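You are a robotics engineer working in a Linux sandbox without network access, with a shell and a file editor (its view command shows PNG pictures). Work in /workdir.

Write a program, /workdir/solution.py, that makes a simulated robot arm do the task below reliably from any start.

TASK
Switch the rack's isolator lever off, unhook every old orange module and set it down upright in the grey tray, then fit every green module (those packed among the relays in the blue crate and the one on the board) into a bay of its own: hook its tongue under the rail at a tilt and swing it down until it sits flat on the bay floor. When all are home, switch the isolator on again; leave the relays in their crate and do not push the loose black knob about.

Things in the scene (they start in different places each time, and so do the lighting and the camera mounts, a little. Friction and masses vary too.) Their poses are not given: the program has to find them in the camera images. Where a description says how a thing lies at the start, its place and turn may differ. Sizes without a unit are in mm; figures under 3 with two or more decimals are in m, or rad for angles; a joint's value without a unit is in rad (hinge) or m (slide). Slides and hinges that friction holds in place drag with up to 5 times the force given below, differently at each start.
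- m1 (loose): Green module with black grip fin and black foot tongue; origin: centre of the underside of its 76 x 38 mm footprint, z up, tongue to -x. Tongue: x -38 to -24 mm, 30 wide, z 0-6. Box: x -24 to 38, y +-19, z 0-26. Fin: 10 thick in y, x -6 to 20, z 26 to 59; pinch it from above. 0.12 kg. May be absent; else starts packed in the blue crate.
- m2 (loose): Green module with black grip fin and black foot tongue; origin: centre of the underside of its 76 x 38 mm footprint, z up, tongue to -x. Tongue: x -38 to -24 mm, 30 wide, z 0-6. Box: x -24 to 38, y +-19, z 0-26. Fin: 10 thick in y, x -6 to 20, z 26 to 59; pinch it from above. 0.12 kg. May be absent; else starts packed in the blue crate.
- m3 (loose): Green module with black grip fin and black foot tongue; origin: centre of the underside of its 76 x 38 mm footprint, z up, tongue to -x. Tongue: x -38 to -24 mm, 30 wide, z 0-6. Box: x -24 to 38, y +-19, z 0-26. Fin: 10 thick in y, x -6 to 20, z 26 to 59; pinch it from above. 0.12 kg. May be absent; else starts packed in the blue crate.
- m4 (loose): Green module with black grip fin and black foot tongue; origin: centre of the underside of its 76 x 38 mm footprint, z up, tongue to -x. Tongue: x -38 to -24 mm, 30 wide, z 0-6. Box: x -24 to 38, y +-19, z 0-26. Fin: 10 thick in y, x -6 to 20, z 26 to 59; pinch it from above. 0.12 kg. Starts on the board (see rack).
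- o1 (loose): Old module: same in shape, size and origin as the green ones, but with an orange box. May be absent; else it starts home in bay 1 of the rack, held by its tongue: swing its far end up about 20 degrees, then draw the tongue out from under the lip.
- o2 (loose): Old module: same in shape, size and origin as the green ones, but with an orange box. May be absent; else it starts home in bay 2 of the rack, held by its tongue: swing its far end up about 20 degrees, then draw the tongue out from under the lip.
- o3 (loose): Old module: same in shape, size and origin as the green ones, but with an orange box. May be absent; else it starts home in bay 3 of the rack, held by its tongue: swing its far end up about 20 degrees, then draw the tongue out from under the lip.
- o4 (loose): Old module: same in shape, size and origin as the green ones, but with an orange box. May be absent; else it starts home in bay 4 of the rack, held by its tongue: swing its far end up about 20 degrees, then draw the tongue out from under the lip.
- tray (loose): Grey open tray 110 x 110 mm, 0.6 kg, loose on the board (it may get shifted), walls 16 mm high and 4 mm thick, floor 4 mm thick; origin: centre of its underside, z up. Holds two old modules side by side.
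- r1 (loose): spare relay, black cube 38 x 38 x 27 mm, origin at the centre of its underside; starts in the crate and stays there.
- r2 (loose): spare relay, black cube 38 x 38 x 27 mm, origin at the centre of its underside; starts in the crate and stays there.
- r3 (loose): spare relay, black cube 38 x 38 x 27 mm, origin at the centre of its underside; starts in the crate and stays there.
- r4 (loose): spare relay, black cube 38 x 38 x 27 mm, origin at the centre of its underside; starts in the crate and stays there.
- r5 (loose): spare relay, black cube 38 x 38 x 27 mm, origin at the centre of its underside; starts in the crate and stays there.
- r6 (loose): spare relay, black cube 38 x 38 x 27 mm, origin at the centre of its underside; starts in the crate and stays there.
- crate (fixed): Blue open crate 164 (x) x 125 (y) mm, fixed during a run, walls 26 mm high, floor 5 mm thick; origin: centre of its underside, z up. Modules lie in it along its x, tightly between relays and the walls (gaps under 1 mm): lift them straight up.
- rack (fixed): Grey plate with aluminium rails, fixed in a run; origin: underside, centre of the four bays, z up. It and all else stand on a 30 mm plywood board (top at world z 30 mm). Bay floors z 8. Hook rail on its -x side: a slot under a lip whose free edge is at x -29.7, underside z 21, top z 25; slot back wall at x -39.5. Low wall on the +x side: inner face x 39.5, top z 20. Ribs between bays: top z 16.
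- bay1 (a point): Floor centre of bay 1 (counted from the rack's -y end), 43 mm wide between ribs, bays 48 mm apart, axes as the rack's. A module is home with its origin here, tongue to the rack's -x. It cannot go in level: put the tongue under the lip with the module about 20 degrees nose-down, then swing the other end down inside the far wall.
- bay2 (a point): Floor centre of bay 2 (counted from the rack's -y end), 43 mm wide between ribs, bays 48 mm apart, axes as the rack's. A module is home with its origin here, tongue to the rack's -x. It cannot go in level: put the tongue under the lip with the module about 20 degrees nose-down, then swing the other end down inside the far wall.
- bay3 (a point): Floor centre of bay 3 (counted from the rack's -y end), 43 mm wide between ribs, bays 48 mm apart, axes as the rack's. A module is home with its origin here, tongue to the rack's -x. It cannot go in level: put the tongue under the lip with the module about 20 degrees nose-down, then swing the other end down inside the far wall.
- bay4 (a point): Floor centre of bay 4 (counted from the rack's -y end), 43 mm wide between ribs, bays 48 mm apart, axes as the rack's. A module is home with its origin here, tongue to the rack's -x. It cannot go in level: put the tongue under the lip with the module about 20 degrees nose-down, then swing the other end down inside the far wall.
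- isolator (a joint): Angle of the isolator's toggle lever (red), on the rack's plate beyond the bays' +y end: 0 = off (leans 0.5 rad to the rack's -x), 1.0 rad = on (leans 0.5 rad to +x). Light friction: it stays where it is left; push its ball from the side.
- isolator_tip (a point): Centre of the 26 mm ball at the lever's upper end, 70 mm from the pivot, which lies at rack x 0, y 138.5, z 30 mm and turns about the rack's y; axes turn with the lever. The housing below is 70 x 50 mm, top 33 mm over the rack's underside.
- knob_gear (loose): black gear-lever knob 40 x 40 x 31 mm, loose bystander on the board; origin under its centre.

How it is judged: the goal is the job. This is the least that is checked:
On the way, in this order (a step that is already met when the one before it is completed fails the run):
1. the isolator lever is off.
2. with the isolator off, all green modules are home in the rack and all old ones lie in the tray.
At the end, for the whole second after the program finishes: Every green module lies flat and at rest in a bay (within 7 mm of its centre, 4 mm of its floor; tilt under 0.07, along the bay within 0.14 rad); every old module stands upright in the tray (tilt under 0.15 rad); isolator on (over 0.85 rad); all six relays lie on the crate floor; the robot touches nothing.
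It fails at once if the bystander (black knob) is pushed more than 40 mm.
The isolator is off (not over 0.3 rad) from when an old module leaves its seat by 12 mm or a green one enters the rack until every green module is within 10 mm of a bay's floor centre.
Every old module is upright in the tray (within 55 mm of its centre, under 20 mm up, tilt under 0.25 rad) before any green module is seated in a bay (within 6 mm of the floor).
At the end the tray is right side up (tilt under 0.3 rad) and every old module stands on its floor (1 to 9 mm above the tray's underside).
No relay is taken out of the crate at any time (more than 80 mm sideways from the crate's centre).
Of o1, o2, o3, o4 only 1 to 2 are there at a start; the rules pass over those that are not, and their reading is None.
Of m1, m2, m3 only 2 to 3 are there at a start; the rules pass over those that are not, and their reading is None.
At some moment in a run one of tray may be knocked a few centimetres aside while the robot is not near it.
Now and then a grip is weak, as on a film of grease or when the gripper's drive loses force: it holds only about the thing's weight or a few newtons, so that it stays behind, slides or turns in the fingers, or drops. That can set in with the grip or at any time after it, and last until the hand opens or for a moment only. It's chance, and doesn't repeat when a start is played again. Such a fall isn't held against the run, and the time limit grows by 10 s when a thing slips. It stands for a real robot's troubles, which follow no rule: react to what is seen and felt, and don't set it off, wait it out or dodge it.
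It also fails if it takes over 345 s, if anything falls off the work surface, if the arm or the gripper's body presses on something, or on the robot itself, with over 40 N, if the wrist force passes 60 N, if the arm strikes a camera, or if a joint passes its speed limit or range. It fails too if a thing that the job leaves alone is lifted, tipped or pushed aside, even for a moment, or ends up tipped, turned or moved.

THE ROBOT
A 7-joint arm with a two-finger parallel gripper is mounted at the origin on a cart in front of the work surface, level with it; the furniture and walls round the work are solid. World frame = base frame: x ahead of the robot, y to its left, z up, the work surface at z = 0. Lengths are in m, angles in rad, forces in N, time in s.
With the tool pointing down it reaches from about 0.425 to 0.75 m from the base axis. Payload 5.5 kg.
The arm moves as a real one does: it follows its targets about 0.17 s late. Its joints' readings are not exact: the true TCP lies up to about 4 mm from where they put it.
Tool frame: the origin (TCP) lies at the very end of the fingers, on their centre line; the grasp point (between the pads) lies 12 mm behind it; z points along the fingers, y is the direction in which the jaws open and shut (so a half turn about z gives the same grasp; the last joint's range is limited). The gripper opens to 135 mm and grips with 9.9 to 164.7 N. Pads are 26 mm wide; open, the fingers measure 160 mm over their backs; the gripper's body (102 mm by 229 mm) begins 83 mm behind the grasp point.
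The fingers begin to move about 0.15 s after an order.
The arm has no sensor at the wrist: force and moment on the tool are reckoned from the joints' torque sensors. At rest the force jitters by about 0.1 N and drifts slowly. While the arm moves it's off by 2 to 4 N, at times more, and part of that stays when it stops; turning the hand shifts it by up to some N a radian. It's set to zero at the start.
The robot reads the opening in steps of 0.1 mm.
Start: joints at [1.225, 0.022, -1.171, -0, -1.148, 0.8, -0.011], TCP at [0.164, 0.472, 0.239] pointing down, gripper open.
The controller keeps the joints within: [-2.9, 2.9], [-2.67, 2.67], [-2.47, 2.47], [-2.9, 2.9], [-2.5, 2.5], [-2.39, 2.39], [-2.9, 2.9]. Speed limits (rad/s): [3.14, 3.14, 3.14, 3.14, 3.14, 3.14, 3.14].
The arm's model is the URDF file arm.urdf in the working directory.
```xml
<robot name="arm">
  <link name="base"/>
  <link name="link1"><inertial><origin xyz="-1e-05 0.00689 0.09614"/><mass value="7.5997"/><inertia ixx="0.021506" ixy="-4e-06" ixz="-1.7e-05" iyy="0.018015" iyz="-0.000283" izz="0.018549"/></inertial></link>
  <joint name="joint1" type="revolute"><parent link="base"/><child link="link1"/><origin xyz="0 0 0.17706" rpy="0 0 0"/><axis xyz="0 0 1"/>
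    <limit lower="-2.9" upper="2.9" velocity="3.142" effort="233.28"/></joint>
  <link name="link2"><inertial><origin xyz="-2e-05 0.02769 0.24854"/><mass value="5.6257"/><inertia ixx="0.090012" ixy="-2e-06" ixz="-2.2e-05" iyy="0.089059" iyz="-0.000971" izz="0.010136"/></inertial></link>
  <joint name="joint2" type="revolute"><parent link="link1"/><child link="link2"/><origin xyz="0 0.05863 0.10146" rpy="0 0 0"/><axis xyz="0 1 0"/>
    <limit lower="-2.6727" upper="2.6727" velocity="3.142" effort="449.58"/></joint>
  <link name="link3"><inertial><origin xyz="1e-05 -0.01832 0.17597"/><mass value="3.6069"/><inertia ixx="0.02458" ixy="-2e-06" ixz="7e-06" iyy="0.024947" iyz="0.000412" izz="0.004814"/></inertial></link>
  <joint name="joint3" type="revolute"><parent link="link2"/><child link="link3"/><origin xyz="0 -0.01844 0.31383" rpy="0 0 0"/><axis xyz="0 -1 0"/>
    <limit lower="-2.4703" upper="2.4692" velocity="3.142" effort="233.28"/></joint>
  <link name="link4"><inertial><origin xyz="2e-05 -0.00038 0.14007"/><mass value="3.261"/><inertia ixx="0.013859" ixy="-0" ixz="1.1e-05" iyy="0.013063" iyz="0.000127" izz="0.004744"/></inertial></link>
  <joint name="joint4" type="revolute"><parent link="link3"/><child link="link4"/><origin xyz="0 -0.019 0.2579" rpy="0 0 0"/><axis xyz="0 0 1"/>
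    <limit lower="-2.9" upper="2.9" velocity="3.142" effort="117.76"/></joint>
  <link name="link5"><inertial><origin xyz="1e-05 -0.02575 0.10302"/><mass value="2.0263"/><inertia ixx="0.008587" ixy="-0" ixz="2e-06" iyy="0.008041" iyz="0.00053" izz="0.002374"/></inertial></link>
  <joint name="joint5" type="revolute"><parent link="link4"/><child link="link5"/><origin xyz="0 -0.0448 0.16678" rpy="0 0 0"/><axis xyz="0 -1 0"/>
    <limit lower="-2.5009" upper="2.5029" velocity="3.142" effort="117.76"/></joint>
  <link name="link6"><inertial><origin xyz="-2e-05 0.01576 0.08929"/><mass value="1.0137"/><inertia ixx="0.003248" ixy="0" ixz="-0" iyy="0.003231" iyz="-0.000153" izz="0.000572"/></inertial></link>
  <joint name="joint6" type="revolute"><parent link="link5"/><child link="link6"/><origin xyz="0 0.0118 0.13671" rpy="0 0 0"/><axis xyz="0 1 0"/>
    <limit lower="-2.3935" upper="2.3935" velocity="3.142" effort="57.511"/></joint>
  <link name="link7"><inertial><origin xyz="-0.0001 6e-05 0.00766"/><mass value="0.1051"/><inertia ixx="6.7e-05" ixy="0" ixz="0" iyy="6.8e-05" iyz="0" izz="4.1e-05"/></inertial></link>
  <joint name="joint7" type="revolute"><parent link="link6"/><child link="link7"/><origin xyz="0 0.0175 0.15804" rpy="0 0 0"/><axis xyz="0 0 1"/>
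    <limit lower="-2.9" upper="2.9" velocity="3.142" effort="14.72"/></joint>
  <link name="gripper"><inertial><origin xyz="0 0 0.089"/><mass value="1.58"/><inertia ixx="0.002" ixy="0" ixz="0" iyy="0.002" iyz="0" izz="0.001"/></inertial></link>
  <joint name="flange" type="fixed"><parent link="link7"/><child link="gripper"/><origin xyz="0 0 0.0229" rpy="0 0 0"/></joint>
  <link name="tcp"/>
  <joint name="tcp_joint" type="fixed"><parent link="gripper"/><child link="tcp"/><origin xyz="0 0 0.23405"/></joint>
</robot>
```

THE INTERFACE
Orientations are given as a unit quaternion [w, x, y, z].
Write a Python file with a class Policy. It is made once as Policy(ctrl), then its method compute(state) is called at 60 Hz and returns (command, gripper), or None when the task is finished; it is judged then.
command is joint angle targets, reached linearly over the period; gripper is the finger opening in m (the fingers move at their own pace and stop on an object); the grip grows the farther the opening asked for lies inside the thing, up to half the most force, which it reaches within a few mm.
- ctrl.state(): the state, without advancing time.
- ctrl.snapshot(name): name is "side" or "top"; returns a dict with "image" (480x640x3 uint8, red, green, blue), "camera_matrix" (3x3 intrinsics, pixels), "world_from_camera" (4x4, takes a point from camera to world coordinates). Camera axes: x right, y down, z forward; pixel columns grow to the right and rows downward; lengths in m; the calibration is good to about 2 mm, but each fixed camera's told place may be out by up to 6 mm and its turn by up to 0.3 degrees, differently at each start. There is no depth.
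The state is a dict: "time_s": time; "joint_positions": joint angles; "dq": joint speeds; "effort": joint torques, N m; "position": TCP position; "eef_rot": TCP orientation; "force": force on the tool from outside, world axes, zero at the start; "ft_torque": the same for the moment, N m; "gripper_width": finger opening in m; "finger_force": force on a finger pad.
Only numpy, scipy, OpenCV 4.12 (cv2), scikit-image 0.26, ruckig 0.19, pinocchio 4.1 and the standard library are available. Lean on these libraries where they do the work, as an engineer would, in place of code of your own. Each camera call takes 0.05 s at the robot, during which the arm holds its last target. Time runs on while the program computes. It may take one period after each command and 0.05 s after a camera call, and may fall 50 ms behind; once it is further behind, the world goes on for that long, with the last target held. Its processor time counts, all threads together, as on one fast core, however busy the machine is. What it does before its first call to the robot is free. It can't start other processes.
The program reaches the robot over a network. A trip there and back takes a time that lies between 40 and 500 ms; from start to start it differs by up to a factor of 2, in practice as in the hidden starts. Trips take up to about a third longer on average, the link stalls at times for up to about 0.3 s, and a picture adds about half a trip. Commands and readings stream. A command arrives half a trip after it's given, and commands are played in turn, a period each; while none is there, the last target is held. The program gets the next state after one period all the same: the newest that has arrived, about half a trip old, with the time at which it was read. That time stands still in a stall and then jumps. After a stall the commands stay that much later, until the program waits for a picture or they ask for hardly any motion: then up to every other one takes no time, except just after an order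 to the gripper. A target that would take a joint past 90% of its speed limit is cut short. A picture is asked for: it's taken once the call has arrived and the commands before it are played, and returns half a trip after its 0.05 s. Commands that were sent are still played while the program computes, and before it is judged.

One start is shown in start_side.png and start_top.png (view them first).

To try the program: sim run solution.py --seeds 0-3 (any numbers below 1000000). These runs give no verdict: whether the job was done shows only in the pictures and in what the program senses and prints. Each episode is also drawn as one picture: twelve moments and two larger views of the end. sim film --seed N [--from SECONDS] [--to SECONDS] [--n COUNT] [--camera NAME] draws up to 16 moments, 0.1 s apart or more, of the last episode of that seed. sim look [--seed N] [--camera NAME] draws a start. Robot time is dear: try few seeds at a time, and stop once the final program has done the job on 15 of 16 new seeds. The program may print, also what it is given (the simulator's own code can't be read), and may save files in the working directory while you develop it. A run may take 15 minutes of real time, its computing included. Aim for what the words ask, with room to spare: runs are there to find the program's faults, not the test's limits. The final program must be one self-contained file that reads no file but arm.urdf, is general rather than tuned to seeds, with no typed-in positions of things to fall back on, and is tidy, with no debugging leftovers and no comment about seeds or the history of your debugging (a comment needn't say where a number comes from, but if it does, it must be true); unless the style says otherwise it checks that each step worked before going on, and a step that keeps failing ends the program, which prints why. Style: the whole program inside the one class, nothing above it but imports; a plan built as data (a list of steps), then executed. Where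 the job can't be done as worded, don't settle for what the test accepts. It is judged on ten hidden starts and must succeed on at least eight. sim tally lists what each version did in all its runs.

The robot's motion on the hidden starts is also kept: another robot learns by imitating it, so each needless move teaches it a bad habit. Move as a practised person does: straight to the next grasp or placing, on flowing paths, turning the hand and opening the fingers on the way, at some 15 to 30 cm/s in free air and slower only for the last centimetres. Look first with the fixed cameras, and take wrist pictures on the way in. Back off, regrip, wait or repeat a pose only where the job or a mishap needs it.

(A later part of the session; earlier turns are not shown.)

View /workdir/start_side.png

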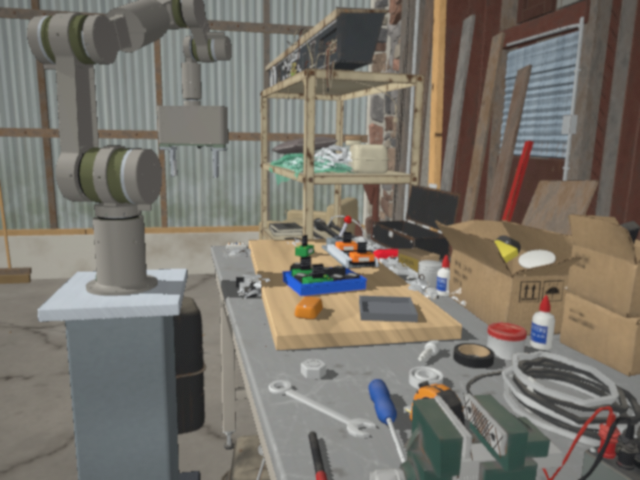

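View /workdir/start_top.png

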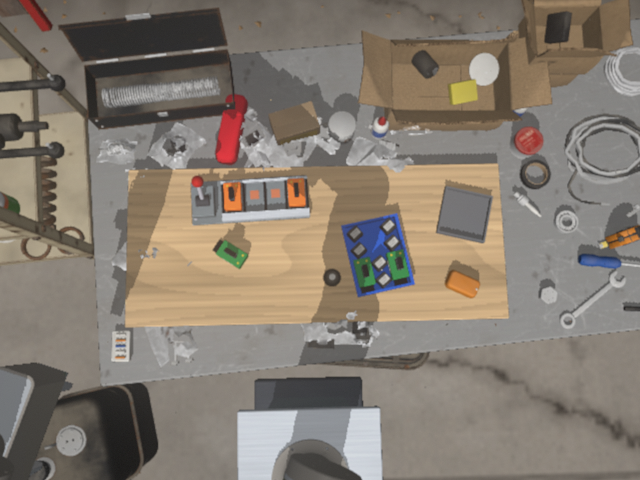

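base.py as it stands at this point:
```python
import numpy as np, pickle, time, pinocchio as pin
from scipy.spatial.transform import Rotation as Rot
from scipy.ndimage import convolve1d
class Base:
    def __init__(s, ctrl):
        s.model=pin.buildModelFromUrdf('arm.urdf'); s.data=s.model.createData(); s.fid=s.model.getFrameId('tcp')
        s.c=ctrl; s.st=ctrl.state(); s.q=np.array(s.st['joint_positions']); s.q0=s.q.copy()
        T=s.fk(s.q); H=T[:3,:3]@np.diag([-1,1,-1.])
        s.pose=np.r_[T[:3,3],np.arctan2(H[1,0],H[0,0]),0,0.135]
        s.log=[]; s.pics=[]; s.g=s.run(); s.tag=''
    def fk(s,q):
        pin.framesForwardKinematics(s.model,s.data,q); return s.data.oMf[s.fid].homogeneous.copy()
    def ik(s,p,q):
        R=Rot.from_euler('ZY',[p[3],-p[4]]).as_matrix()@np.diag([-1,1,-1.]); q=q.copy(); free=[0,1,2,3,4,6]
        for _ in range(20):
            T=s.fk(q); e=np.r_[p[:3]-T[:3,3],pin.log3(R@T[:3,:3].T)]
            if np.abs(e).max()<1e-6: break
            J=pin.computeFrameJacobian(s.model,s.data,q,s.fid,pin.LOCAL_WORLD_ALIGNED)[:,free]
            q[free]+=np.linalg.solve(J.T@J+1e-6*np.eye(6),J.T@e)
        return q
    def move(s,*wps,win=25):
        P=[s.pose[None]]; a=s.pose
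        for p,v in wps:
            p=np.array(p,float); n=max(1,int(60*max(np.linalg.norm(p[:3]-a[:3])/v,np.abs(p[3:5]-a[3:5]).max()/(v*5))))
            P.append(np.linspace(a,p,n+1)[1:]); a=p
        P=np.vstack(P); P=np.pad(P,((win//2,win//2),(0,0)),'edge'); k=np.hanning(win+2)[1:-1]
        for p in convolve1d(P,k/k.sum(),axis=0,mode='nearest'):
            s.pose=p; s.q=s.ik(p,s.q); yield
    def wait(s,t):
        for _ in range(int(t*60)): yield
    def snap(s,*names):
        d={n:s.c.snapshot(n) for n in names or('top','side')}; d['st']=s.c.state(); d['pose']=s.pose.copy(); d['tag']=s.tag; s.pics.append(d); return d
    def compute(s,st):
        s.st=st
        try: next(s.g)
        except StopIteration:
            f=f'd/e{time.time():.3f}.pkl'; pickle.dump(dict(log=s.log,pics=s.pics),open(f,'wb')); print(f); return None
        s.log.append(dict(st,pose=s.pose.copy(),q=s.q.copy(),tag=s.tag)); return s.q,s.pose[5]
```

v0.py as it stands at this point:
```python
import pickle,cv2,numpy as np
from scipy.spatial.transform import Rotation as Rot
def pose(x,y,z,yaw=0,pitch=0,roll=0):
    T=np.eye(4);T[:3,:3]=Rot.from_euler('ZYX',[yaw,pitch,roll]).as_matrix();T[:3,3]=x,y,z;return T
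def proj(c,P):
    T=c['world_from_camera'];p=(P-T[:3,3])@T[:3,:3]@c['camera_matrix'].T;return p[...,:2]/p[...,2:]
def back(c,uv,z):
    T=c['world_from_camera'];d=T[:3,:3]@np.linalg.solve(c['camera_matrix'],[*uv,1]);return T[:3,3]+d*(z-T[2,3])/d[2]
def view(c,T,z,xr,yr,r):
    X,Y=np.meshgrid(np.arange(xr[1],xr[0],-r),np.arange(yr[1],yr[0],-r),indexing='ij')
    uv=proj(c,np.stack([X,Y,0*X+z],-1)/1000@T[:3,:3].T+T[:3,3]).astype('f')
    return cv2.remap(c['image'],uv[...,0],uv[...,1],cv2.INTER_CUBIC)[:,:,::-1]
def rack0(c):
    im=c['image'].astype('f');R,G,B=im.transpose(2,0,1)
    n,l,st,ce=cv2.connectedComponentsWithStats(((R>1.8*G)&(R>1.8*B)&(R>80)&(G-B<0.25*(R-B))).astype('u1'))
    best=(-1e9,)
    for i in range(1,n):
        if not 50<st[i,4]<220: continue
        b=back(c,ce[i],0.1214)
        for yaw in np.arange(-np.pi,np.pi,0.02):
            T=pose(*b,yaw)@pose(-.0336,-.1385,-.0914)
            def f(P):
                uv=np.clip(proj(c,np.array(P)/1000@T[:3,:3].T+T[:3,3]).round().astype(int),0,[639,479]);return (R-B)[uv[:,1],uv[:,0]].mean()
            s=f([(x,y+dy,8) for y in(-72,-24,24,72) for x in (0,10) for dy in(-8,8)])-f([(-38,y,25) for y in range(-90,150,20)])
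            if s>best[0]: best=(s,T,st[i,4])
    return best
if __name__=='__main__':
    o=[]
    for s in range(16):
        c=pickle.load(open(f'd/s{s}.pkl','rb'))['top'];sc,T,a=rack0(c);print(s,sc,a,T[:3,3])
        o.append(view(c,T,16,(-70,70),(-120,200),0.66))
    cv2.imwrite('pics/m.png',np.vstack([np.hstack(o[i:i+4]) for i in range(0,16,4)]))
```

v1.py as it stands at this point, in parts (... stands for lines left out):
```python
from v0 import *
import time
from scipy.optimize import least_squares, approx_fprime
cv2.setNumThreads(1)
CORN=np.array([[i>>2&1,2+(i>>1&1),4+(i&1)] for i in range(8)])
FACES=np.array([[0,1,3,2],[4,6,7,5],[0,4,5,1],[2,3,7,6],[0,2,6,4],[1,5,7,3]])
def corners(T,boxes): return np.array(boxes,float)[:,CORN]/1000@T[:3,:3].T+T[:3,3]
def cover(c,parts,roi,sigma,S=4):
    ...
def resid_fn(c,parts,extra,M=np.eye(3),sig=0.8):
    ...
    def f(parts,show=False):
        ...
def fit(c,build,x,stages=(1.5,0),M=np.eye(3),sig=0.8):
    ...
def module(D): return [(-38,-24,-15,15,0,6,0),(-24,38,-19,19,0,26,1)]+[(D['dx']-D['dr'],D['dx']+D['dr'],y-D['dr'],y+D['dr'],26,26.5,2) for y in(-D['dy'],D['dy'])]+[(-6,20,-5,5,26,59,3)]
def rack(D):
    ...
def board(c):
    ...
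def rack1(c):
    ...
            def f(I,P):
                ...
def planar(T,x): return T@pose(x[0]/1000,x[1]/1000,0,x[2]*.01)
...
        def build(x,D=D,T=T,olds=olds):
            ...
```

```bash
cd /workdir; sed -i "s/^D=dict.*/D=dict(dx=31,dy=10.5,dr=2.5,px0=-47.5,px1=45.5,py0=-98.5,py1=168,cx=12.5,cw=10,ch=10,wx=45.5,ry=98.5,rx=-47.5,hx=11,hy=14.5)/; s/sig=0.8/sig=0.7/" v1.py
python - <<'E'
s=open('base.py').read()
s=s.replace("free=[0,1,2,3,4,6]","pass").replace("[:,free]","").replace("e=np.r_[p[:3]-T[:3,3],pin.log3(R@T[:3,:3].T)]","e=np.r_[p[:3]-T[:3,3],pin.log3(R@T[:3,:3].T),s.q0[4]+s.q0[5]-q[4]-q[5]]").replace("q[free]+=np.linalg.solve(J.T@J+1e-6*np.eye(6),J.T@e)","J=np.vstack([J,[0,0,0,0,1,1,0]]); q+=np.linalg.solve(J.T@J+1e-6*np.eye(7),J.T@e)")
open('base.py','w').write(s)
v=open('v0.py').read().split("if __name__")[0]+open('v1.py').read().split("if __name__")[0].replace('from v0 import *','')
open('lib.py','w').write(v+s+'''
def getrack(c):
    sc,T,a=rack1(c);hs=cv2.cvtColor(c['image'],cv2.COLOR_RGB2HSV)
    sat=[np.median([hs[tuple(proj(c,(T@[x/1000,(y+dy)/1000,.034,1])[:3]).round().astype(int)[::-1])][1] for x in(-16,-12,30) for dy in(-9,0,9)]) for y in(-72,-24,24,72)]
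    olds=[y for y,k in zip((-72,-24,24,72),sat) if k>100]
    def build(x):
        Tr=planar(T,x);return [(Tr,rack(D))]+[(Tr@pose(0,y/1000,.008),module(D)[1:]) for y in olds]
    return planar(T,fit(c,build,np.zeros(3))[0]),olds
''')
E
cat lib.py > e2.py; cat >> e2.py <<'E'
class Policy(Base):
    def run(s):
        d=s.snap(); T,olds=getrack(d['top']); yaw=np.arctan2(T[1,0],T[0,0]); print(T[:3,3],yaw,olds); s.pics[0]['T']=T
        P=lambda x,y,z,w,t=0: np.r_[(T@[x/1e3,y/1e3,z/1e3,1])[:3],yaw,t,w/1e3]
        yield from s.move((P(80,138.5,135,4),.25),(P(80,138.5,84,4),.1)); yield from s.wait(.3); s.snap()
        s.tag='push'; yield from s.move((P(5,138.5,84,4),.04)); yield from s.wait(.3); s.snap()
        s.tag='push2'; yield from s.move((P(-2,138.5,84,4),.02)); yield from s.wait(.7);s.snap()
        y=olds[-1]; s.tag='go'
        yield from s.move((P(10,138.5,100,4),.1),(P(7,y,100,36),.1),(P(7,y,80,36),.1),(P(7,y,42,36),.05)); yield from s.wait(.5); s.snap()
        s.tag='close'
        for w in np.arange(36,13,-.25): s.pose[5]=w/1e3; yield
        yield from s.wait(1); s.snap()
        s.tag='close2'
        for w in np.arange(13,8.4,-.05):
            s.pose[5]=w/1e3; yield
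            if np.linalg.norm(s.st['force'])>20: break
        yield from s.wait(1); s.snap()
E
sim run e2.py --seeds 0-1 | tee o.txt
cat > show.py <<'E'
import pickle,sys,numpy as np
np.set_printoptions(precision=2,suppress=True,linewidth=200,formatter={'float':lambda x:f'{x:7.2f}'})
d=pickle.load(open(sys.argv[1],'rb'));T=d['pics'][0]['T'];R=T[:3,:3]
for l in d['log'][::int(sys.argv[2])]:
    if l['tag'] in sys.argv[3:]: print(l['tag'],f"{l['time_s']:.2f}",(l['pose'][:3]-T[:3,3])@R*1e3,(l['position']-T[:3,3])@R*1e3,l['force']@R,l['ft_torque']@R,f"{l['pose'][5]*1e3:.1f} {l['gripper_width']*1e3:.1f} {l['finger_force']:.2f}")
E
for f in $(grep -o 'd/e.*pkl' o.txt); do python show.py $f 5 push push2 close close2; done
```

```text
seed 0: ran (23.49 s, 0.25 s of it while the program computed)
  peaks (forces smoothed over 0.04 s; joint_speed as a share of its limit): {'wrist_N': 17.62, 'joint_speed': 0.52}
  printed:
    [0.5896125  0.13387301 0.03      ] -0.19622052204470047 [24]
    d/e1799224365.603.pkl
seed 1: ran (21.04 s, 0.25 s of it while the program computed)
  peaks (forces smoothed over 0.04 s; joint_speed as a share of its limit): {'wrist_N': 17.68, 'joint_speed': 0.21}
  printed:
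    [0.54328036 0.16571443 0.03      ] 0.1772738399065031 [-24]
    d/e1799224364.708.pkl
seed 0 drawn, picture: /workdir/pics/film_21_0.png
seed 1 drawn, picture: /workdir/pics/film_21_1.png
2 run
push 5.40 [  79.96  138.50   84.00] [  79.97  138.52   84.01] [   2.72   -4.07    0.24] [  -0.68   -0.44    0.18] 4.0 4.0 0.00
push 5.53 [  79.49  138.50   84.00] [  79.96  138.52   84.00] [   2.79   -4.23    0.29] [  -0.70   -0.45    0.18] 4.0 4.0 0.00
push 5.60 [  77.94  138.50   84.00] [  79.98  138.51   84.01] [   2.72   -4.21    0.27] [  -0.69   -0.44    0.18] 4.0 4.0 0.00
push 5.69 [  75.24  138.50   84.00] [  79.98  138.51   83.99] [   2.74   -4.21    0.28] [  -0.70   -0.44    0.18] 4.0 4.0 0.00
push 5.77 [  71.96  138.50   84.00] [  79.97  138.52   83.97] [   2.69   -4.09    0.35] [  -0.68   -0.43    0.18] 4.0 4.0 0.00
push 5.86 [  68.62  138.50   84.00] [  79.78  138.41   83.71] [   3.06   -3.57    0.01] [  -0.59   -0.49    0.19] 4.0 4.0 0.00
push 5.94 [  65.27  138.50   84.00] [  79.37  138.16   83.91] [   3.61   -4.11   -0.37] [  -0.66   -0.59    0.22] 4.0 4.0 0.00
push 6.03 [  61.92  138.50   84.00] [  78.48  137.63   83.97] [   3.52   -3.00   -0.43] [  -0.47   -0.56    0.19] 4.0 4.0 0.00
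push 6.09 [  58.57  138.50   84.00] [  77.30  136.93   83.98] [   4.09   -2.44   -1.72] [  -0.31   -0.68    0.22] 4.0 4.0 0.00
push 6.18 [  55.22  138.50   84.00] [  75.06  135.81   84.01] [   5.18   -3.11   -1.01] [  -0.42   -0.86    0.26] 4.0 4.0 0.00
push 6.28 [  51.87  138.50   84.00] [  71.63  135.91   84.10] [   5.10   -3.08   -1.49] [  -0.42   -0.87    0.28] 4.0 4.0 0.00
push 6.34 [  48.53  138.50   84.00] [  69.06  136.09   84.18] [   5.27   -2.68   -0.94] [  -0.37   -0.89    0.28] 4.0 4.0 0.00
push 6.41 [  45.18  138.50   84.00] [  66.39  136.47   84.17] [   5.38   -3.82   -0.33] [  -0.60   -0.90    0.29] 4.0 4.0 0.00
push 6.51 [  41.83  138.50   84.00] [  62.13  137.22   84.12] [   4.32   -3.83   -0.04] [  -0.61   -0.73    0.26] 4.0 4.0 0.00
push 6.59 [  38.48  138.50   84.00] [  58.53  137.77   84.11] [   4.49   -3.40   -0.32] [  -0.54   -0.75    0.25] 4.0 4.0 0.00
push 6.68 [  35.13  138.50   84.00] [  54.60  138.17   84.09] [   4.38   -2.57   -0.66] [  -0.38   -0.70    0.23] 4.0 4.0 0.00
push 6.77 [  31.79  138.50   84.00] [  51.76  138.59   84.30] [   9.70   -6.28    3.58] [  -1.26   -2.08    0.28] 4.0 4.0 3.28
push 6.86 [  28.44  138.50   84.00] [  49.85  138.80   85.46] [  12.98   -8.76    8.73] [  -1.90   -2.83    0.30] 4.0 4.0 5.19
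push 6.92 [  25.09  138.50   84.00] [  48.29  138.90   86.34] [  15.58  -10.24   14.11] [  -2.37   -3.44    0.32] 4.0 4.0 6.63
push 7.02 [  21.74  138.50   84.00] [  43.90  139.03   85.98] [   9.55   -4.49    4.09] [  -0.76   -1.98    0.27] 4.0 4.0 2.69
push 7.10 [  18.39  138.50   84.00] [  39.61  138.94   85.35] [   7.92   -3.57    4.12] [  -0.65   -1.61    0.24] 4.0 4.0 2.15
push 7.18 [  15.04  138.50   84.00] [  35.57  138.86   84.94] [   8.47   -3.09    3.61] [  -0.54   -1.66    0.28] 4.0 4.0 1.81
push 7.28 [  11.70  138.50   84.00] [  31.12  138.68   84.44] [   8.86   -3.35    2.20] [  -0.54   -1.70    0.32] 4.0 4.0 1.56
push 7.35 [   8.57  138.50   84.00] [  27.73  138.60   84.18] [   8.02   -4.71    1.99] [  -0.78   -1.52    0.31] 4.0 4.0 1.43
push 7.42 [   6.29  138.50   84.00] [  24.52  138.57   84.03] [   7.63   -4.46    1.29] [  -0.72   -1.47    0.31] 4.0 4.0 1.32
push 7.53 [   5.22  138.50   84.00] [  20.38  138.55   83.94] [   8.50   -3.43    2.02] [  -0.58   -1.57    0.33] 4.0 4.0 1.21
push 7.60 [   5.00  138.50   84.00] [  17.33  138.53   83.91] [   8.36   -3.07    1.25] [  -0.49   -1.55    0.34] 4.0 4.0 1.14
push 7.67 [   5.00  138.50   84.00] [  14.64  138.52   83.91] [   7.85   -2.69    1.18] [  -0.42   -1.46    0.31] 4.0 4.0 1.08
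push 7.72 [   5.00  138.50   84.00] [  12.36  138.53   83.95] [   7.39   -2.88    0.31] [  -0.42   -1.40    0.30] 4.0 4.0 1.04
push 7.86 [   5.00  138.50   84.00] [   7.94  138.53   84.00] [   7.67   -3.56    1.71] [  -0.61   -1.42    0.34] 4.0 4.0 0.97
push 7.92 [   5.00  138.50   84.00] [   6.51  138.53   84.01] [   7.48   -3.52    0.66] [  -0.57   -1.40    0.33] 4.0 4.0 0.94
push2 8.88 [   4.98  138.50   84.00] [   4.99  138.51   83.99] [   7.22   -3.41    1.21] [  -0.57   -1.33    0.30] 4.0 4.0 0.90
push2 8.99 [   4.74  138.50   84.00] [   4.99  138.53   83.98] [   7.21   -3.44    1.26] [  -0.59   -1.32    0.30] 4.0 4.0 0.90
push2 9.05 [   3.97  138.50   84.00] [   4.98  138.53   83.99] [   7.18   -3.53    1.16] [  -0.59   -1.31    0.30] 4.0 4.0 0.90
push2 9.15 [   2.63  138.50   84.00] [   4.99  138.51   83.98] [   7.18   -3.53    1.18] [  -0.60   -1.32    0.31] 4.0 4.0 0.90
push2 9.23 [   1.01  138.50   84.00] [   4.99  138.52   83.99] [   7.14   -3.56    1.16] [  -0.61   -1.31    0.30] 4.0 4.0 0.90
push2 9.32 [  -0.49  138.50   84.00] [   4.99  138.53   84.07] [   7.22   -3.68    0.03] [  -0.65   -1.34    0.31] 4.0 4.0 0.94
push2 9.38 [  -1.51  138.50   84.00] [   4.77  138.48   84.00] [   7.60   -2.69    0.58] [  -0.41   -1.38    0.30] 4.0 4.0 0.86
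push2 9.45 [  -1.93  138.50   84.00] [   4.21  138.39   83.93] [   6.84   -2.55    0.58] [  -0.33   -1.26    0.28] 4.0 4.0 0.78
push2 9.58 [  -2.00  138.50   84.00] [   2.90  138.51   83.89] [   6.94   -4.48    0.15] [  -0.78   -1.28    0.30] 4.0 4.0 0.98
push2 9.65 [  -2.00  138.50   84.00] [   1.89  138.48   83.85] [   6.82   -5.12   -0.41] [  -0.84   -1.28    0.30] 4.0 4.0 0.96
push2 9.72 [  -2.00  138.50   84.00] [   0.78  138.48   83.82] [   6.95   -5.30   -1.87] [  -0.86   -1.33    0.31] 4.0 4.0 0.99
push2 9.82 [  -2.00  138.50   84.00] [  -0.67  138.48   83.75] [   7.50   -5.13   -2.32] [  -0.85   -1.43    0.32] 4.0 4.0 1.06
push2 9.91 [  -2.00  138.50   84.00] [  -1.44  138.48   83.75] [   7.29   -5.15   -1.72] [  -0.89   -1.41    0.32] 4.0 4.0 1.08
push2 9.98 [  -2.00  138.50   84.00] [  -1.78  138.50   83.81] [   7.30   -5.68   -1.72] [  -1.00   -1.41    0.32] 4.0 4.0 1.08
push2 10.07 [  -2.00  138.50   84.00] [  -1.94  138.49   83.86] [   7.00   -5.39   -1.97] [  -0.93   -1.36    0.31] 4.0 4.0 1.09
push2 10.17 [  -2.00  138.50   84.00] [  -2.00  138.51   83.90] [   7.21   -5.18   -1.79] [  -0.90   -1.39    0.31] 4.0 4.0 1.08
push2 10.24 [  -2.00  138.50   84.00] [  -1.99  138.48   83.92] [   7.21   -5.29   -1.83] [  -0.91   -1.39    0.31] 4.0 4.0 1.09
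close 14.32 [   7.00   24.00   42.00] [   7.52   24.29   43.97] [   2.89   -3.25    0.76] [  -0.57   -0.46    0.18] 36.0 36.0 0.00
close 15.28 [   7.00   24.00   42.00] [   7.01   24.06   42.03] [   3.63   -3.90    0.81] [  -0.68   -0.58    0.21] 34.8 36.0 0.00
close 15.37 [   7.00   24.00   42.00] [   7.00   24.06   42.03] [   3.56   -3.90    0.75] [  -0.68   -0.58    0.22] 33.5 36.0 0.00
close 15.46 [   7.00   24.00   42.00] [   6.99   24.04   42.01] [   3.61   -3.93    0.81] [  -0.68   -0.57    0.21] 32.2 36.0 0.00
close 15.53 [   7.00   24.00   42.00] [   7.00   24.04   42.01] [   3.55   -4.00    0.72] [  -0.69   -0.57    0.22] 31.0 36.0 0.00
close 15.60 [   7.00   24.00   42.00] [   6.99   24.05   42.02] [   3.58   -4.08    0.78] [  -0.69   -0.59    0.21] 29.8 36.0 0.00
close 15.68 [   7.00   24.00   42.00] [   7.00   24.05   42.02] [   3.67   -3.98    0.77] [  -0.69   -0.58    0.23] 28.5 35.6 0.00
close 15.79 [   7.00   24.00   42.00] [   7.01   24.06   42.03] [   3.69   -3.90    0.66] [  -0.67   -0.59    0.22] 27.2 34.3 0.00
close 15.87 [   7.00   24.00   42.00] [   6.99   24.06   42.01] [   3.60   -3.91    0.73] [  -0.68   -0.59    0.22] 26.0 33.1 0.00
close 15.93 [   7.00   24.00   42.00] [   7.00   24.05   42.02] [   3.66   -3.86    0.76] [  -0.67   -0.58    0.22] 24.8 32.2 0.00
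close 16.02 [   7.00   24.00   42.00] [   7.00   24.04   42.01] [   3.66   -3.91    0.76] [  -0.67   -0.59    0.21] 23.5 30.8 0.00
close 16.12 [   7.00   24.00   42.00] [   6.98   24.05   42.02] [   3.66   -3.84    0.68] [  -0.67   -0.58    0.22] 22.2 29.4 0.00
close 16.20 [   7.00   24.00   42.00] [   6.99   24.04   42.01] [   3.64   -3.89    0.70] [  -0.67   -0.59    0.21] 21.0 28.2 0.00
close 16.28 [   7.00   24.00   42.00] [   7.00   24.06   42.02] [   3.55   -3.85    0.70] [  -0.66   -0.58    0.22] 19.8 26.9 0.00
close 16.38 [   7.00   24.00   42.00] [   7.00   24.03   42.02] [   3.54   -3.92    0.73] [  -0.67   -0.57    0.21] 18.5 25.6 0.00
close 16.40 [   7.00   24.00   42.00] [   6.99   24.04   42.01] [   3.53   -3.91    0.72] [  -0.67   -0.57    0.21] 17.2 25.2 0.00
close 16.53 [   7.00   24.00   42.00] [   6.99   24.05   42.02] [   3.56   -3.90    0.77] [  -0.67   -0.59    0.21] 16.0 23.3 0.00
close 16.60 [   7.00   24.00   42.00] [   6.99   24.04   42.02] [   3.62   -3.86    0.78] [  -0.66   -0.58    0.21] 14.8 22.2 0.00
close 16.71 [   7.00   24.00   42.00] [   7.02   24.05   42.03] [   3.61   -3.79    0.73] [  -0.65   -0.58    0.21] 13.5 20.5 0.00
close 16.79 [   7.00   24.00   42.00] [   7.01   24.04   42.03] [   3.57   -3.88    0.61] [  -0.66   -0.57    0.21] 13.2 19.9 0.00
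close 16.84 [   7.00   24.00   42.00] [   6.99   24.04   42.01] [   3.63   -3.80    0.69] [  -0.66   -0.58    0.21] 13.2 19.2 0.00
close 16.96 [   7.00   24.00   42.00] [   6.99   24.04   42.01] [   3.59   -3.87    0.68] [  -0.67   -0.59    0.22] 13.2 17.6 0.00
close 17.02 [   7.00   24.00   42.00] [   7.00   24.05   42.02] [   3.64   -3.84    0.65] [  -0.66   -0.59    0.22] 13.2 16.8 0.00
close 17.12 [   7.00   24.00   42.00] [   7.00   24.05   42.02] [   3.64   -3.85    0.75] [  -0.66   -0.59    0.22] 13.2 15.2 0.00
close 17.20 [   7.00   24.00   42.00] [   7.00   24.03   42.01] [   3.78   -4.38    1.05] [  -0.78   -0.61    0.22] 13.2 13.9 0.26
close 17.27 [   7.00   24.00   42.00] [   7.02   24.04   42.03] [   3.61   -4.17    0.67] [  -0.74   -0.58    0.21] 13.2 13.4 0.17
close 17.37 [   7.00   24.00   42.00] [   6.99   24.04   42.02] [   3.59   -4.25    0.68] [  -0.75   -0.59    0.21] 13.2 13.3 0.18
close 17.44 [   7.00   24.00   42.00] [   7.01   24.02   42.02] [   3.60   -4.38    0.75] [  -0.77   -0.58    0.22] 13.2 13.3 0.20
close 17.52 [   7.00   24.00   42.00] [   7.00   24.04   42.00] [   3.56   -4.41    0.78] [  -0.78   -0.58    0.21] 13.2 13.3 0.21
close 17.61 [   7.00   24.00   42.00] [   6.99   24.04   42.01] [   3.51   -4.36    0.72] [  -0.78   -0.57    0.22] 13.2 13.3 0.21
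close 17.68 [   7.00   24.00   42.00] [   6.99   24.05   42.02] [   3.56   -4.46    0.64] [  -0.78   -0.58    0.22] 13.2 13.3 0.21
close2 18.62 [   7.00   24.00   42.00] [   6.99   24.04   42.00] [   3.59   -4.43    0.68] [  -0.78   -0.58    0.22] 12.8 13.3 0.21
close2 18.75 [   7.00   24.00   42.00] [   6.99   24.04   42.02] [   3.58   -4.42    0.68] [  -0.78   -0.57    0.22] 12.6 13.3 0.21
close2 18.82 [   7.00   24.00   42.00] [   6.99   24.04   42.01] [   3.59   -4.46    0.68] [  -0.77   -0.58    0.21] 12.3 13.3 0.21
close2 18.91 [   7.00   24.00   42.00] [   7.00   24.04   42.01] [   3.64   -4.44    0.68] [  -0.79   -0.59    0.22] 12.1 13.3 0.21
close2 18.99 [   7.00   24.00   42.00] [   7.00   24.04   42.02] [   3.61   -4.49    0.66] [  -0.78   -0.59    0.22] 11.8 13.3 0.21
close2 19.07 [   7.00   24.00   42.00] [   7.00   24.05   42.01] [   3.75   -4.47    0.57] [  -0.77   -0.60    0.23] 11.6 13.0 0.17
close2 19.18 [   7.00   24.00   42.00] [   7.00   24.06   42.03] [   3.68   -4.29    0.58] [  -0.75   -0.60    0.22] 11.3 12.7 0.16
close2 19.26 [   7.00   24.00   42.00] [   6.98   24.05   42.01] [   3.68   -4.28    0.51] [  -0.75   -0.60    0.23] 11.1 12.5 0.16
close2 19.34 [   7.00   24.00   42.00] [   6.99   24.04   42.00] [   3.62   -4.31    0.47] [  -0.75   -0.59    0.22] 10.8 12.2 0.17
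close2 19.43 [   7.00   24.00   42.00] [   6.99   24.04   42.02] [   3.64   -4.33    0.51] [  -0.76   -0.59    0.23] 10.6 12.0 0.17
close2 19.50 [   7.00   24.00   42.00] [   7.00   24.05   42.02] [   3.64   -4.38    0.56] [  -0.76   -0.59    0.22] 10.3 11.8 0.20
close2 19.57 [   7.00   24.00   42.00] [   6.99   24.03   42.02] [   3.74   -4.35    0.68] [  -0.75   -0.61    0.22] 10.1 11.6 0.20
close2 19.65 [   7.00   24.00   42.00] [   7.01   24.06   42.03] [   3.72   -4.26    0.71] [  -0.74   -0.60    0.22] 9.8 11.3 0.20
close2 19.75 [   7.00   24.00   42.00] [   6.99   24.04   42.02] [   3.71   -4.28    0.71] [  -0.75   -0.60    0.22] 9.6 11.0 0.20
close2 19.84 [   7.00   24.00   42.00] [   6.98   24.06   42.01] [   3.74   -4.17    0.62] [  -0.74   -0.61    0.22] 9.3 10.8 0.18
close2 19.90 [   7.00   24.00   42.00] [   7.00   24.04   42.02] [   3.68   -4.26    0.72] [  -0.75   -0.60    0.22] 9.1 10.7 0.20
close2 20.00 [   7.00   24.00   42.00] [   6.99   24.03   42.01] [   3.72   -4.24    0.79] [  -0.75   -0.60    0.22] 8.8 10.3 0.20
close2 20.07 [   7.00   24.00   42.00] [   6.99   24.03   42.02] [   3.74   -4.11    0.69] [  -0.73   -0.61    0.22] 8.6 10.0 0.18
close2 20.18 [   7.00   24.00   42.00] [   7.01   24.03   42.02] [   3.67   -3.63    0.80] [  -0.58   -0.56    0.22] 8.4 9.9 12.07
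close2 20.23 [   7.00   24.00   42.00] [   6.99   24.05   42.02] [   3.54   -3.61    0.67] [  -0.58   -0.57    0.22] 8.4 9.9 17.45
close2 20.31 [   7.00   24.00   42.00] [   6.98   24.06   42.02] [   3.53   -3.48    0.59] [  -0.55   -0.56    0.22] 8.4 9.9 26.42
close2 20.42 [   7.00   24.00   42.00] [   7.01   24.04   42.02] [   3.63   -3.51    0.55] [  -0.53   -0.58    0.22] 8.4 9.9 38.23
close2 20.51 [   7.00   24.00   42.00] [   6.99   24.05   42.02] [   3.75   -3.48    0.48] [  -0.53   -0.60    0.22] 8.4 9.8 47.84
close2 20.57 [   7.00   24.00   42.00] [   7.02   24.06   42.01] [   3.79   -3.49    0.51] [  -0.53   -0.61    0.22] 8.4 9.8 55.01
close2 20.68 [   7.00   24.00   42.00] [   7.00   24.06   42.01] [   3.78   -3.48    0.48] [  -0.52   -0.61    0.22] 8.4 9.8 55.62
close2 20.75 [   7.00   24.00   42.00] [   7.00   24.06   42.01] [   3.81   -3.48    0.56] [  -0.53   -0.61    0.23] 8.4 9.8 55.62
close2 20.82 [   7.00   24.00   42.00] [   7.02   24.05   42.02] [   3.79   -3.47    0.54] [  -0.54   -0.61    0.23] 8.4 9.8 55.63
close2 20.89 [   7.00   24.00   42.00] [   7.01   24.05   42.02] [   3.75   -3.53    0.53] [  -0.53   -0.61    0.22] 8.4 9.8 55.62
close2 21.01 [   7.00   24.00   42.00] [   7.02   24.04   42.02] [   3.72   -3.46    0.49] [  -0.53   -0.61    0.23] 8.4 9.8 55.62
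close2 21.07 [   7.00   24.00   42.00] [   7.02   24.06   42.05] [   3.77   -3.45    0.47] [  -0.53   -0.61    0.22] 8.4 9.8 55.62
push 4.34 [  80.00  138.50   84.00] [  79.97  138.54   83.94] [  -3.17    2.14   -1.40] [   0.06   -0.01   -0.09] 4.0 4.0 0.00
push 4.40 [  79.87  138.50   84.00] [  79.96  138.52   83.95] [  -3.24    2.13   -1.44] [   0.05   -0.01   -0.10] 4.0 4.0 0.00
push 4.51 [  79.02  138.50   84.00] [  79.97  138.54   83.98] [  -3.26    1.96   -1.53] [   0.04   -0.02   -0.08] 4.0 4.0 0.00
push 4.59 [  76.97  138.50   84.00] [  79.99  138.54   84.00] [  -3.29    2.04   -1.61] [   0.05   -0.02   -0.08] 4.0 4.0 0.00
push 4.67 [  73.96  138.50   84.00] [  79.89  138.51   83.98] [  -3.24    2.06   -1.45] [   0.06   -0.02   -0.09] 4.0 4.0 0.00
push 4.74 [  70.62  138.50   84.00] [  79.59  138.39   83.95] [  -2.89    2.22   -1.48] [   0.06   -0.03   -0.10] 4.0 4.0 0.00
push 4.83 [  67.28  138.50   84.00] [  78.64  138.13   83.94] [  -2.17    2.18   -0.24] [   0.08    0.03   -0.11] 4.0 4.0 0.00
push 4.91 [  63.93  138.50   84.00] [  77.11  137.65   83.92] [  -2.29    1.28   -0.09] [   0.07    0.06   -0.03] 4.0 4.0 0.00
push 5.01 [  60.58  138.50   84.00] [  74.23  136.74   83.97] [  -1.81    0.62   -0.16] [   0.04    0.04   -0.00] 4.0 4.0 0.00
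push 5.08 [  57.23  138.50   84.00] [  71.71  135.96   84.00] [  -1.77    1.19    0.13] [   0.03    0.06   -0.07] 4.0 4.0 0.00
push 5.17 [  53.88  138.50   84.00] [  68.14  136.05   84.06] [  -1.38    1.57    1.07] [   0.09    0.13   -0.11] 4.0 4.0 0.00
push 5.26 [  50.54  138.50   84.00] [  64.65  136.67   84.09] [  -1.13    2.04    0.34] [   0.09    0.08   -0.13] 4.0 4.0 0.00
push 5.33 [  47.19  138.50   84.00] [  61.46  137.27   84.10] [  -1.54    1.80    0.48] [   0.09    0.10   -0.11] 4.0 4.0 0.00
push 5.42 [  43.84  138.50   84.00] [  58.48  137.85   84.25] [   3.53   -2.73    4.72] [  -0.69   -1.08    0.08] 4.0 4.0 2.54
push 5.51 [  40.49  138.50   84.00] [  56.13  138.44   84.95] [   3.47   -0.49    5.29] [  -0.26   -1.16    0.06] 4.0 4.0 2.58
push 5.59 [  37.14  138.50   84.00] [  52.68  138.73   85.10] [   2.23    1.01    4.71] [  -0.01   -0.98    0.02] 4.0 4.0 2.26
push 5.67 [  33.79  138.50   84.00] [  48.49  138.71   84.76] [   1.60    1.74    3.91] [   0.07   -0.77   -0.04] 4.0 4.0 1.86
push 5.75 [  30.45  138.50   84.00] [  44.69  138.61   84.35] [   1.49    0.66    3.95] [   0.05   -0.60    0.04] 4.0 4.0 1.59
push 5.83 [  27.10  138.50   84.00] [  41.30  138.58   84.08] [   1.03    0.29    2.59] [   0.02   -0.59    0.05] 4.0 4.0 1.42
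push 5.92 [  23.75  138.50   84.00] [  37.06  138.56   83.93] [   0.09    2.14    2.50] [   0.08   -0.48   -0.08] 4.0 4.0 1.25
push 6.01 [  20.40  138.50   84.00] [  33.66  138.53   83.91] [  -0.69    1.20    2.19] [   0.05   -0.44   -0.00] 4.0 4.0 1.15
push 6.09 [  17.05  138.50   84.00] [  30.30  138.52   83.92] [   0.95    1.23    2.20] [   0.05   -0.44   -0.04] 4.0 4.0 1.07
push 6.17 [  13.71  138.50   84.00] [  27.30  138.53   83.92] [  -0.62    0.86    1.75] [   0.04   -0.39    0.02] 4.0 4.0 1.01
push 6.25 [  10.39  138.50   84.00] [  23.99  138.49   83.93] [  -0.71    1.76    1.85] [   0.07   -0.35   -0.04] 4.0 4.0 0.95
push 6.33 [   7.52  138.50   84.00] [  20.97  138.50   83.93] [  -1.04    2.15    1.21] [   0.07   -0.36   -0.08] 4.0 4.0 0.90
push 6.42 [   5.72  138.50   84.00] [  16.98  138.51   83.93] [  -0.58    1.94    1.45] [   0.07   -0.33   -0.08] 4.0 4.0 0.84
push 6.51 [   5.07  138.50   84.00] [  13.67  138.51   83.97] [   0.82    0.34    1.28] [   0.03   -0.34    0.00] 4.0 4.0 0.80
push 6.58 [   5.00  138.50   84.00] [  10.90  138.50   83.92] [   0.99    1.49    0.17] [   0.08   -0.37   -0.09] 4.0 4.0 0.79
push 6.66 [   5.00  138.50   84.00] [   8.48  138.51   83.84] [   0.90    1.74   -0.71] [   0.14   -0.34   -0.10] 4.0 4.0 0.84
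push 6.76 [   5.00  138.50   84.00] [   6.29  138.49   83.73] [   0.23    0.88   -1.31] [   0.10   -0.36   -0.01] 4.0 4.0 0.88
push 6.84 [   5.00  138.50   84.00] [   5.46  138.50   83.80] [   0.79    1.69   -1.68] [   0.11   -0.40   -0.09] 4.0 4.0 0.88
push2 7.44 [   5.00  138.50   84.00] [   4.99  138.53   83.98] [   0.95    1.17   -1.46] [   0.06   -0.39   -0.07] 4.0 4.0 0.85
push2 7.50 [   4.93  138.50   84.00] [   5.01  138.52   83.98] [   0.98    1.23   -1.53] [   0.06   -0.38   -0.07] 4.0 4.0 0.85
push2 7.61 [   4.49  138.50   84.00] [   5.01  138.52   83.99] [   0.98    1.20   -1.56] [   0.05   -0.39   -0.07] 4.0 4.0 0.86
push2 7.69 [   3.42  138.50   84.00] [   4.99  138.52   83.98] [   0.98    1.15   -1.49] [   0.05   -0.38   -0.08] 4.0 4.0 0.86
push2 7.78 [   1.84  138.50   84.00] [   5.03  138.57   84.08] [   0.94    1.06   -0.96] [   0.04   -0.33   -0.07] 4.0 4.0 0.76
push2 7.84 [   0.17  138.50   84.00] [   4.93  138.56   84.19] [   1.13    1.27   -0.92] [   0.06   -0.40   -0.07] 4.0 4.0 0.85
push2 7.94 [  -1.14  138.50   84.00] [   3.98  138.51   84.04] [   1.24    1.19   -0.69] [   0.25   -0.39   -0.01] 4.0 4.0 0.89
push2 8.02 [  -1.82  138.50   84.00] [   2.94  138.48   83.93] [   1.78    0.45   -0.97] [   0.14   -0.41    0.01] 4.0 4.0 0.94
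push2 8.11 [  -1.99  138.50   84.00] [   1.46  138.47   83.94] [   0.55    0.47   -0.71] [   0.09   -0.29   -0.01] 4.0 4.0 0.94
push2 8.18 [  -2.00  138.50   84.00] [   0.72  138.56   83.96] [   1.73    0.33   -0.49] [   0.00   -0.39   -0.02] 4.0 4.0 0.98
push2 8.28 [  -2.00  138.50   84.00] [  -0.66  138.58   84.01] [   0.42    0.90   -1.21] [   0.09   -0.40   -0.01] 4.0 4.0 1.01
push2 8.35 [  -2.00  138.50   84.00] [  -1.32  138.59   84.04] [   0.46    0.45   -1.13] [   0.09   -0.40    0.02] 4.0 4.0 1.02
push2 8.44 [  -2.00  138.50   84.00] [  -1.69  138.58   84.03] [   0.51    0.86   -1.64] [   0.10   -0.46   -0.00] 4.0 4.0 1.06
push2 8.52 [  -2.00  138.50   84.00] [  -1.85  138.57   83.98] [   0.43    0.94   -1.41] [   0.13   -0.43   -0.01] 4.0 4.0 1.07
push2 8.61 [  -2.00  138.50   84.00] [  -1.90  138.57   83.98] [   0.45    1.07   -1.45] [   0.14   -0.44   -0.00] 4.0 4.0 1.08
push2 8.69 [  -2.00  138.50   84.00] [  -1.91  138.57   83.99] [   0.27    1.00   -1.16] [   0.14   -0.40   -0.00] 4.0 4.0 1.00
push2 8.77 [  -2.00  138.50   84.00] [  -1.93  138.56   83.99] [   0.28    0.99   -1.24] [   0.13   -0.39   -0.01] 4.0 4.0 0.98
push2 8.86 [  -2.00  138.50   84.00] [  -1.93  138.57   84.01] [   0.10    0.97   -1.09] [   0.13   -0.36   -0.00] 4.0 4.0 0.96
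close 13.65 [   7.00  -24.00   42.00] [   7.01  -23.94   42.01] [  -2.25    0.88    1.50] [   0.09    0.20   -0.02] 35.0 36.0 0.00
close 13.74 [   7.00  -24.00   42.00] [   6.98  -23.93   42.00] [  -2.26    0.87    1.50] [   0.09    0.19   -0.02] 33.8 36.0 0.00
close 13.82 [   7.00  -24.00   42.00] [   7.00  -23.95   42.00] [  -2.26    0.95    1.40] [   0.09    0.19   -0.02] 32.5 36.0 0.00
close 13.90 [   7.00  -24.00   42.00] [   7.02  -23.94   42.01] [  -2.27    0.99    1.42] [   0.09    0.18   -0.03] 31.2 36.0 0.00
close 13.99 [   7.00  -24.00   42.00] [   7.00  -23.94   42.00] [  -2.19    0.92    1.40] [   0.09    0.19   -0.02] 30.0 35.4 0.00
close 14.07 [   7.00  -24.00   42.00] [   7.00  -23.94   42.01] [  -2.25    1.01    1.44] [   0.10    0.19   -0.02] 28.8 34.3 0.00
close 14.16 [   7.00  -24.00   42.00] [   7.01  -23.93   42.01] [  -2.26    0.98    1.44] [   0.09    0.19   -0.03] 27.5 33.1 0.00
close 14.23 [   7.00  -24.00   42.00] [   6.99  -23.93   41.99] [  -2.22    0.96    1.39] [   0.09    0.19   -0.02] 26.2 32.0 0.00
close 14.32 [   7.00  -24.00   42.00] [   7.00  -23.94   41.99] [  -2.32    0.92    1.38] [   0.09    0.18   -0.03] 25.0 30.7 0.00
close 14.40 [   7.00  -24.00   42.00] [   7.00  -23.95   42.00] [  -2.30    0.96    1.42] [   0.08    0.19   -0.02] 23.8 29.5 0.00
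close 14.49 [   7.00  -24.00   42.00] [   7.00  -23.94   42.01] [  -2.29    0.66    1.55] [   0.02    0.17   -0.02] 22.5 28.1 0.16
close 14.57 [   7.00  -24.00   42.00] [   6.98  -23.94   41.98] [  -2.27    0.75    1.45] [   0.02    0.18   -0.02] 21.2 26.9 0.16
close 14.66 [   7.00  -24.00   42.00] [   6.99  -23.95   41.99] [  -2.32    0.82    1.51] [   0.02    0.18   -0.03] 20.0 25.6 0.17
close 14.74 [   7.00  -24.00   42.00] [   6.99  -23.93   42.01] [  -2.29    0.73    1.74] [   0.01    0.19   -0.03] 18.8 24.3 0.18
close 14.82 [   7.00  -24.00   42.00] [   7.00  -23.97   42.00] [  -2.30    0.10    2.21] [  -0.14    0.20   -0.04] 17.5 23.1 0.46
close 14.91 [   7.00  -24.00   42.00] [   7.05  -24.03   42.04] [  -2.53   -0.57    4.38] [  -0.56    0.20   -0.07] 16.2 21.8 1.44
close 14.99 [   7.00  -24.00   42.00] [   7.06  -24.35   42.07] [  -2.96   -4.03    7.38] [  -1.26    0.34   -0.04] 15.0 20.7 2.59
close 15.07 [   7.00  -24.00   42.00] [   7.07  -24.46   42.03] [  -2.28   -4.54    6.03] [  -1.33    0.07   -0.02] 13.8 19.4 2.68
close 15.16 [   7.00  -24.00   42.00] [   7.08  -24.47   42.05] [  -2.64   -4.50    5.95] [  -1.10    0.16    0.02] 13.2 18.2 2.05
close 15.23 [   7.00  -24.00   42.00] [   7.07  -24.47   42.02] [  -2.36   -3.07    4.78] [  -1.06   -0.01    0.01] 13.2 17.0 2.47
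close 15.32 [   7.00  -24.00   42.00] [   7.10  -24.86   42.06] [  -3.10   -6.41    8.96] [  -1.81    0.25   -0.01] 13.2 15.7 3.87
close 15.40 [   7.00  -24.00   42.00] [   7.12  -25.22   42.09] [  -3.20   -7.00    7.01] [  -1.58    0.26   -0.02] 13.2 14.6 2.74
close 15.48 [   7.00  -24.00   42.00] [   7.14  -25.27   42.11] [  -2.54   -6.94    9.86] [  -1.84    0.20   -0.01] 13.2 13.5 3.97
close 15.53 [   7.00  -24.00   42.00] [   7.13  -25.25   42.10] [  -2.68   -7.53   11.06] [  -2.08    0.20   -0.01] 13.2 13.4 4.60
close 15.66 [   7.00  -24.00   42.00] [   7.15  -25.27   42.11] [  -2.86   -7.87   11.50] [  -2.17    0.23   -0.00] 13.2 13.4 4.79
close 15.74 [   7.00  -24.00   42.00] [   7.12  -25.24   42.10] [  -2.92   -7.82   11.55] [  -2.16    0.23   -0.00] 13.2 13.4 4.80
close 15.82 [   7.00  -24.00   42.00] [   7.14  -25.25   42.11] [  -2.92   -7.79   11.52] [  -2.17    0.22   -0.00] 13.2 13.4 4.80
close 15.91 [   7.00  -24.00   42.00] [   7.16  -25.26   42.11] [  -2.95   -7.75   11.52] [  -2.17    0.23   -0.00] 13.2 13.4 4.80
close 15.99 [   7.00  -24.00   42.00] [   7.16  -25.23   42.11] [  -2.96   -7.91   11.52] [  -2.17    0.23    0.00] 13.2 13.4 4.80
close 16.07 [   7.00  -24.00   42.00] [   7.14  -25.25   42.11] [  -2.98   -7.86   11.54] [  -2.17    0.24    0.00] 13.2 13.4 4.80
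close2 16.67 [   7.00  -24.00   42.00] [   7.14  -25.26   42.10] [  -3.09   -7.85   11.55] [  -2.17    0.24    0.00] 12.9 13.4 4.80
close2 16.75 [   7.00  -24.00   42.00] [   7.15  -25.24   42.11] [  -3.14   -7.85   11.66] [  -2.17    0.23   -0.00] 12.6 13.4 4.80
close2 16.83 [   7.00  -24.00   42.00] [   7.15  -25.25   42.12] [  -3.11   -7.89   11.54] [  -2.17    0.24    0.00] 12.4 13.4 4.80
close2 16.92 [   7.00  -24.00   42.00] [   7.15  -25.24   42.12] [  -3.10   -7.88   11.62] [  -2.17    0.24    0.00] 12.1 13.4 4.80
close2 17.00 [   7.00  -24.00   42.00] [   7.14  -25.26   42.11] [  -3.48   -8.73   13.52] [  -2.46    0.30    0.00] 11.9 13.1 5.55
close2 17.08 [   7.00  -24.00   42.00] [   7.16  -25.52   42.11] [  -3.25   -7.85   11.67] [  -2.13    0.29    0.00] 11.6 12.9 4.73
close2 17.17 [   7.00  -24.00   42.00] [   7.17  -25.62   42.11] [  -3.50   -7.84   12.43] [  -2.22    0.35   -0.03] 11.4 12.6 4.96
close2 17.25 [   7.00  -24.00   42.00] [   7.17  -25.70   42.12] [  -3.67   -8.31   13.28] [  -2.38    0.40   -0.04] 11.1 12.3 5.34
close2 17.33 [   7.00  -24.00   42.00] [   7.18  -25.77   42.13] [  -3.90   -9.06   14.19] [  -2.57    0.44   -0.04] 10.9 12.1 5.75
close2 17.42 [   7.00  -24.00   42.00] [   7.19  -25.84   42.13] [  -3.90  -10.13   14.37] [  -2.89    0.47   -0.03] 10.6 11.8 8.31
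close2 17.50 [   7.00  -24.00   42.00] [   7.18  -25.97   42.12] [  -3.70  -10.57   12.53] [  -3.07    0.43   -0.03] 10.4 11.7 12.21
close2 17.58 [   7.00  -24.00   42.00] [   7.16  -26.27   42.08] [  -3.36   -8.71    7.28] [  -2.64    0.33   -0.04] 10.1 11.6 14.38
close2 17.67 [   7.00  -24.00   42.00] [   7.16  -26.36   42.06] [  -3.30   -9.65    5.11] [  -2.97    0.28   -0.05] 9.9 11.4 19.22
close2 17.75 [   7.00  -24.00   42.00] [   7.15  -26.48   42.04] [  -2.86   -9.94    2.32] [  -3.16    0.20   -0.08] 9.6 11.2 23.96
close2 17.83 [   7.00  -24.00   42.00] [   7.15  -26.60   42.04] [  -2.60  -10.23    0.42] [  -3.35    0.16   -0.10] 9.4 11.0 28.92
close2 17.92 [   7.00  -24.00   42.00] [   7.13  -26.71   42.02] [  -2.35  -10.97   -1.75] [  -3.55    0.12   -0.10] 9.1 11.0 34.13
close2 18.00 [   7.00  -24.00   42.00] [   7.14  -26.83   42.03] [  -2.65  -11.58   -2.78] [  -3.75    0.12   -0.09] 8.9 10.9 38.72
close2 18.08 [   7.00  -24.00   42.00] [   7.15  -26.94   42.03] [  -2.82  -12.26   -3.36] [  -3.95    0.14   -0.10] 8.6 10.8 43.99
close2 18.17 [   7.00  -24.00   42.00] [   7.13  -27.06   42.02] [  -2.77  -13.18   -3.37] [  -4.14    0.17   -0.07] 8.4 10.7 49.68
close2 18.23 [   7.00  -24.00   42.00] [   7.13  -27.15   42.02] [  -2.90  -14.00   -3.39] [  -4.29    0.19   -0.05] 8.4 10.5 54.38
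close2 18.31 [   7.00  -24.00   42.00] [   7.12  -27.26   42.02] [  -2.86  -14.80   -3.20] [  -4.51    0.19   -0.05] 8.4 10.4 60.03
close2 18.42 [   7.00  -24.00   42.00] [   7.15  -27.40   42.04] [  -3.21  -15.27   -3.63] [  -4.67    0.24   -0.05] 8.4 10.3 68.19
close2 18.49 [   7.00  -24.00   42.00] [   7.15  -27.56   42.02] [  -3.54  -14.74   -3.28] [  -4.50    0.28   -0.04] 8.4 10.3 72.17
close2 18.58 [   7.00  -24.00   42.00] [   7.17  -27.70   42.03] [  -3.51  -13.34   -3.36] [  -4.14    0.29   -0.04] 8.4 10.1 72.01
close2 18.67 [   7.00  -24.00   42.00] [   7.15  -27.73   42.03] [  -3.45  -13.15   -3.56] [  -4.07    0.28   -0.04] 8.4 10.1 72.04
close2 18.73 [   7.00  -24.00   42.00] [   7.17  -27.73   42.03] [  -3.48  -13.10   -3.60] [  -4.07    0.28   -0.03] 8.4 10.1 72.05
close2 18.83 [   7.00  -24.00   42.00] [   7.16  -27.71   42.04] [  -3.52  -13.07   -3.56] [  -4.07    0.29   -0.03] 8.4 10.1 72.05
close2 18.92 [   7.00  -24.00   42.00] [   7.17  -27.74   42.03] [  -3.49  -13.18   -3.55] [  -4.07    0.28   -0.03] 8.4 10.1 72.05
close2 18.99 [   7.00  -24.00   42.00] [   7.16  -27.73   42.02] [  -3.42  -13.16   -3.57] [  -4.06    0.28   -0.03] 8.4 10.1 72.05
close2 19.07 [   7.00  -24.00   42.00] [   7.17  -27.73   42.03] [  -3.44  -13.24   -3.56] [  -4.06    0.28   -0.03] 8.4 10.1 72.05
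```

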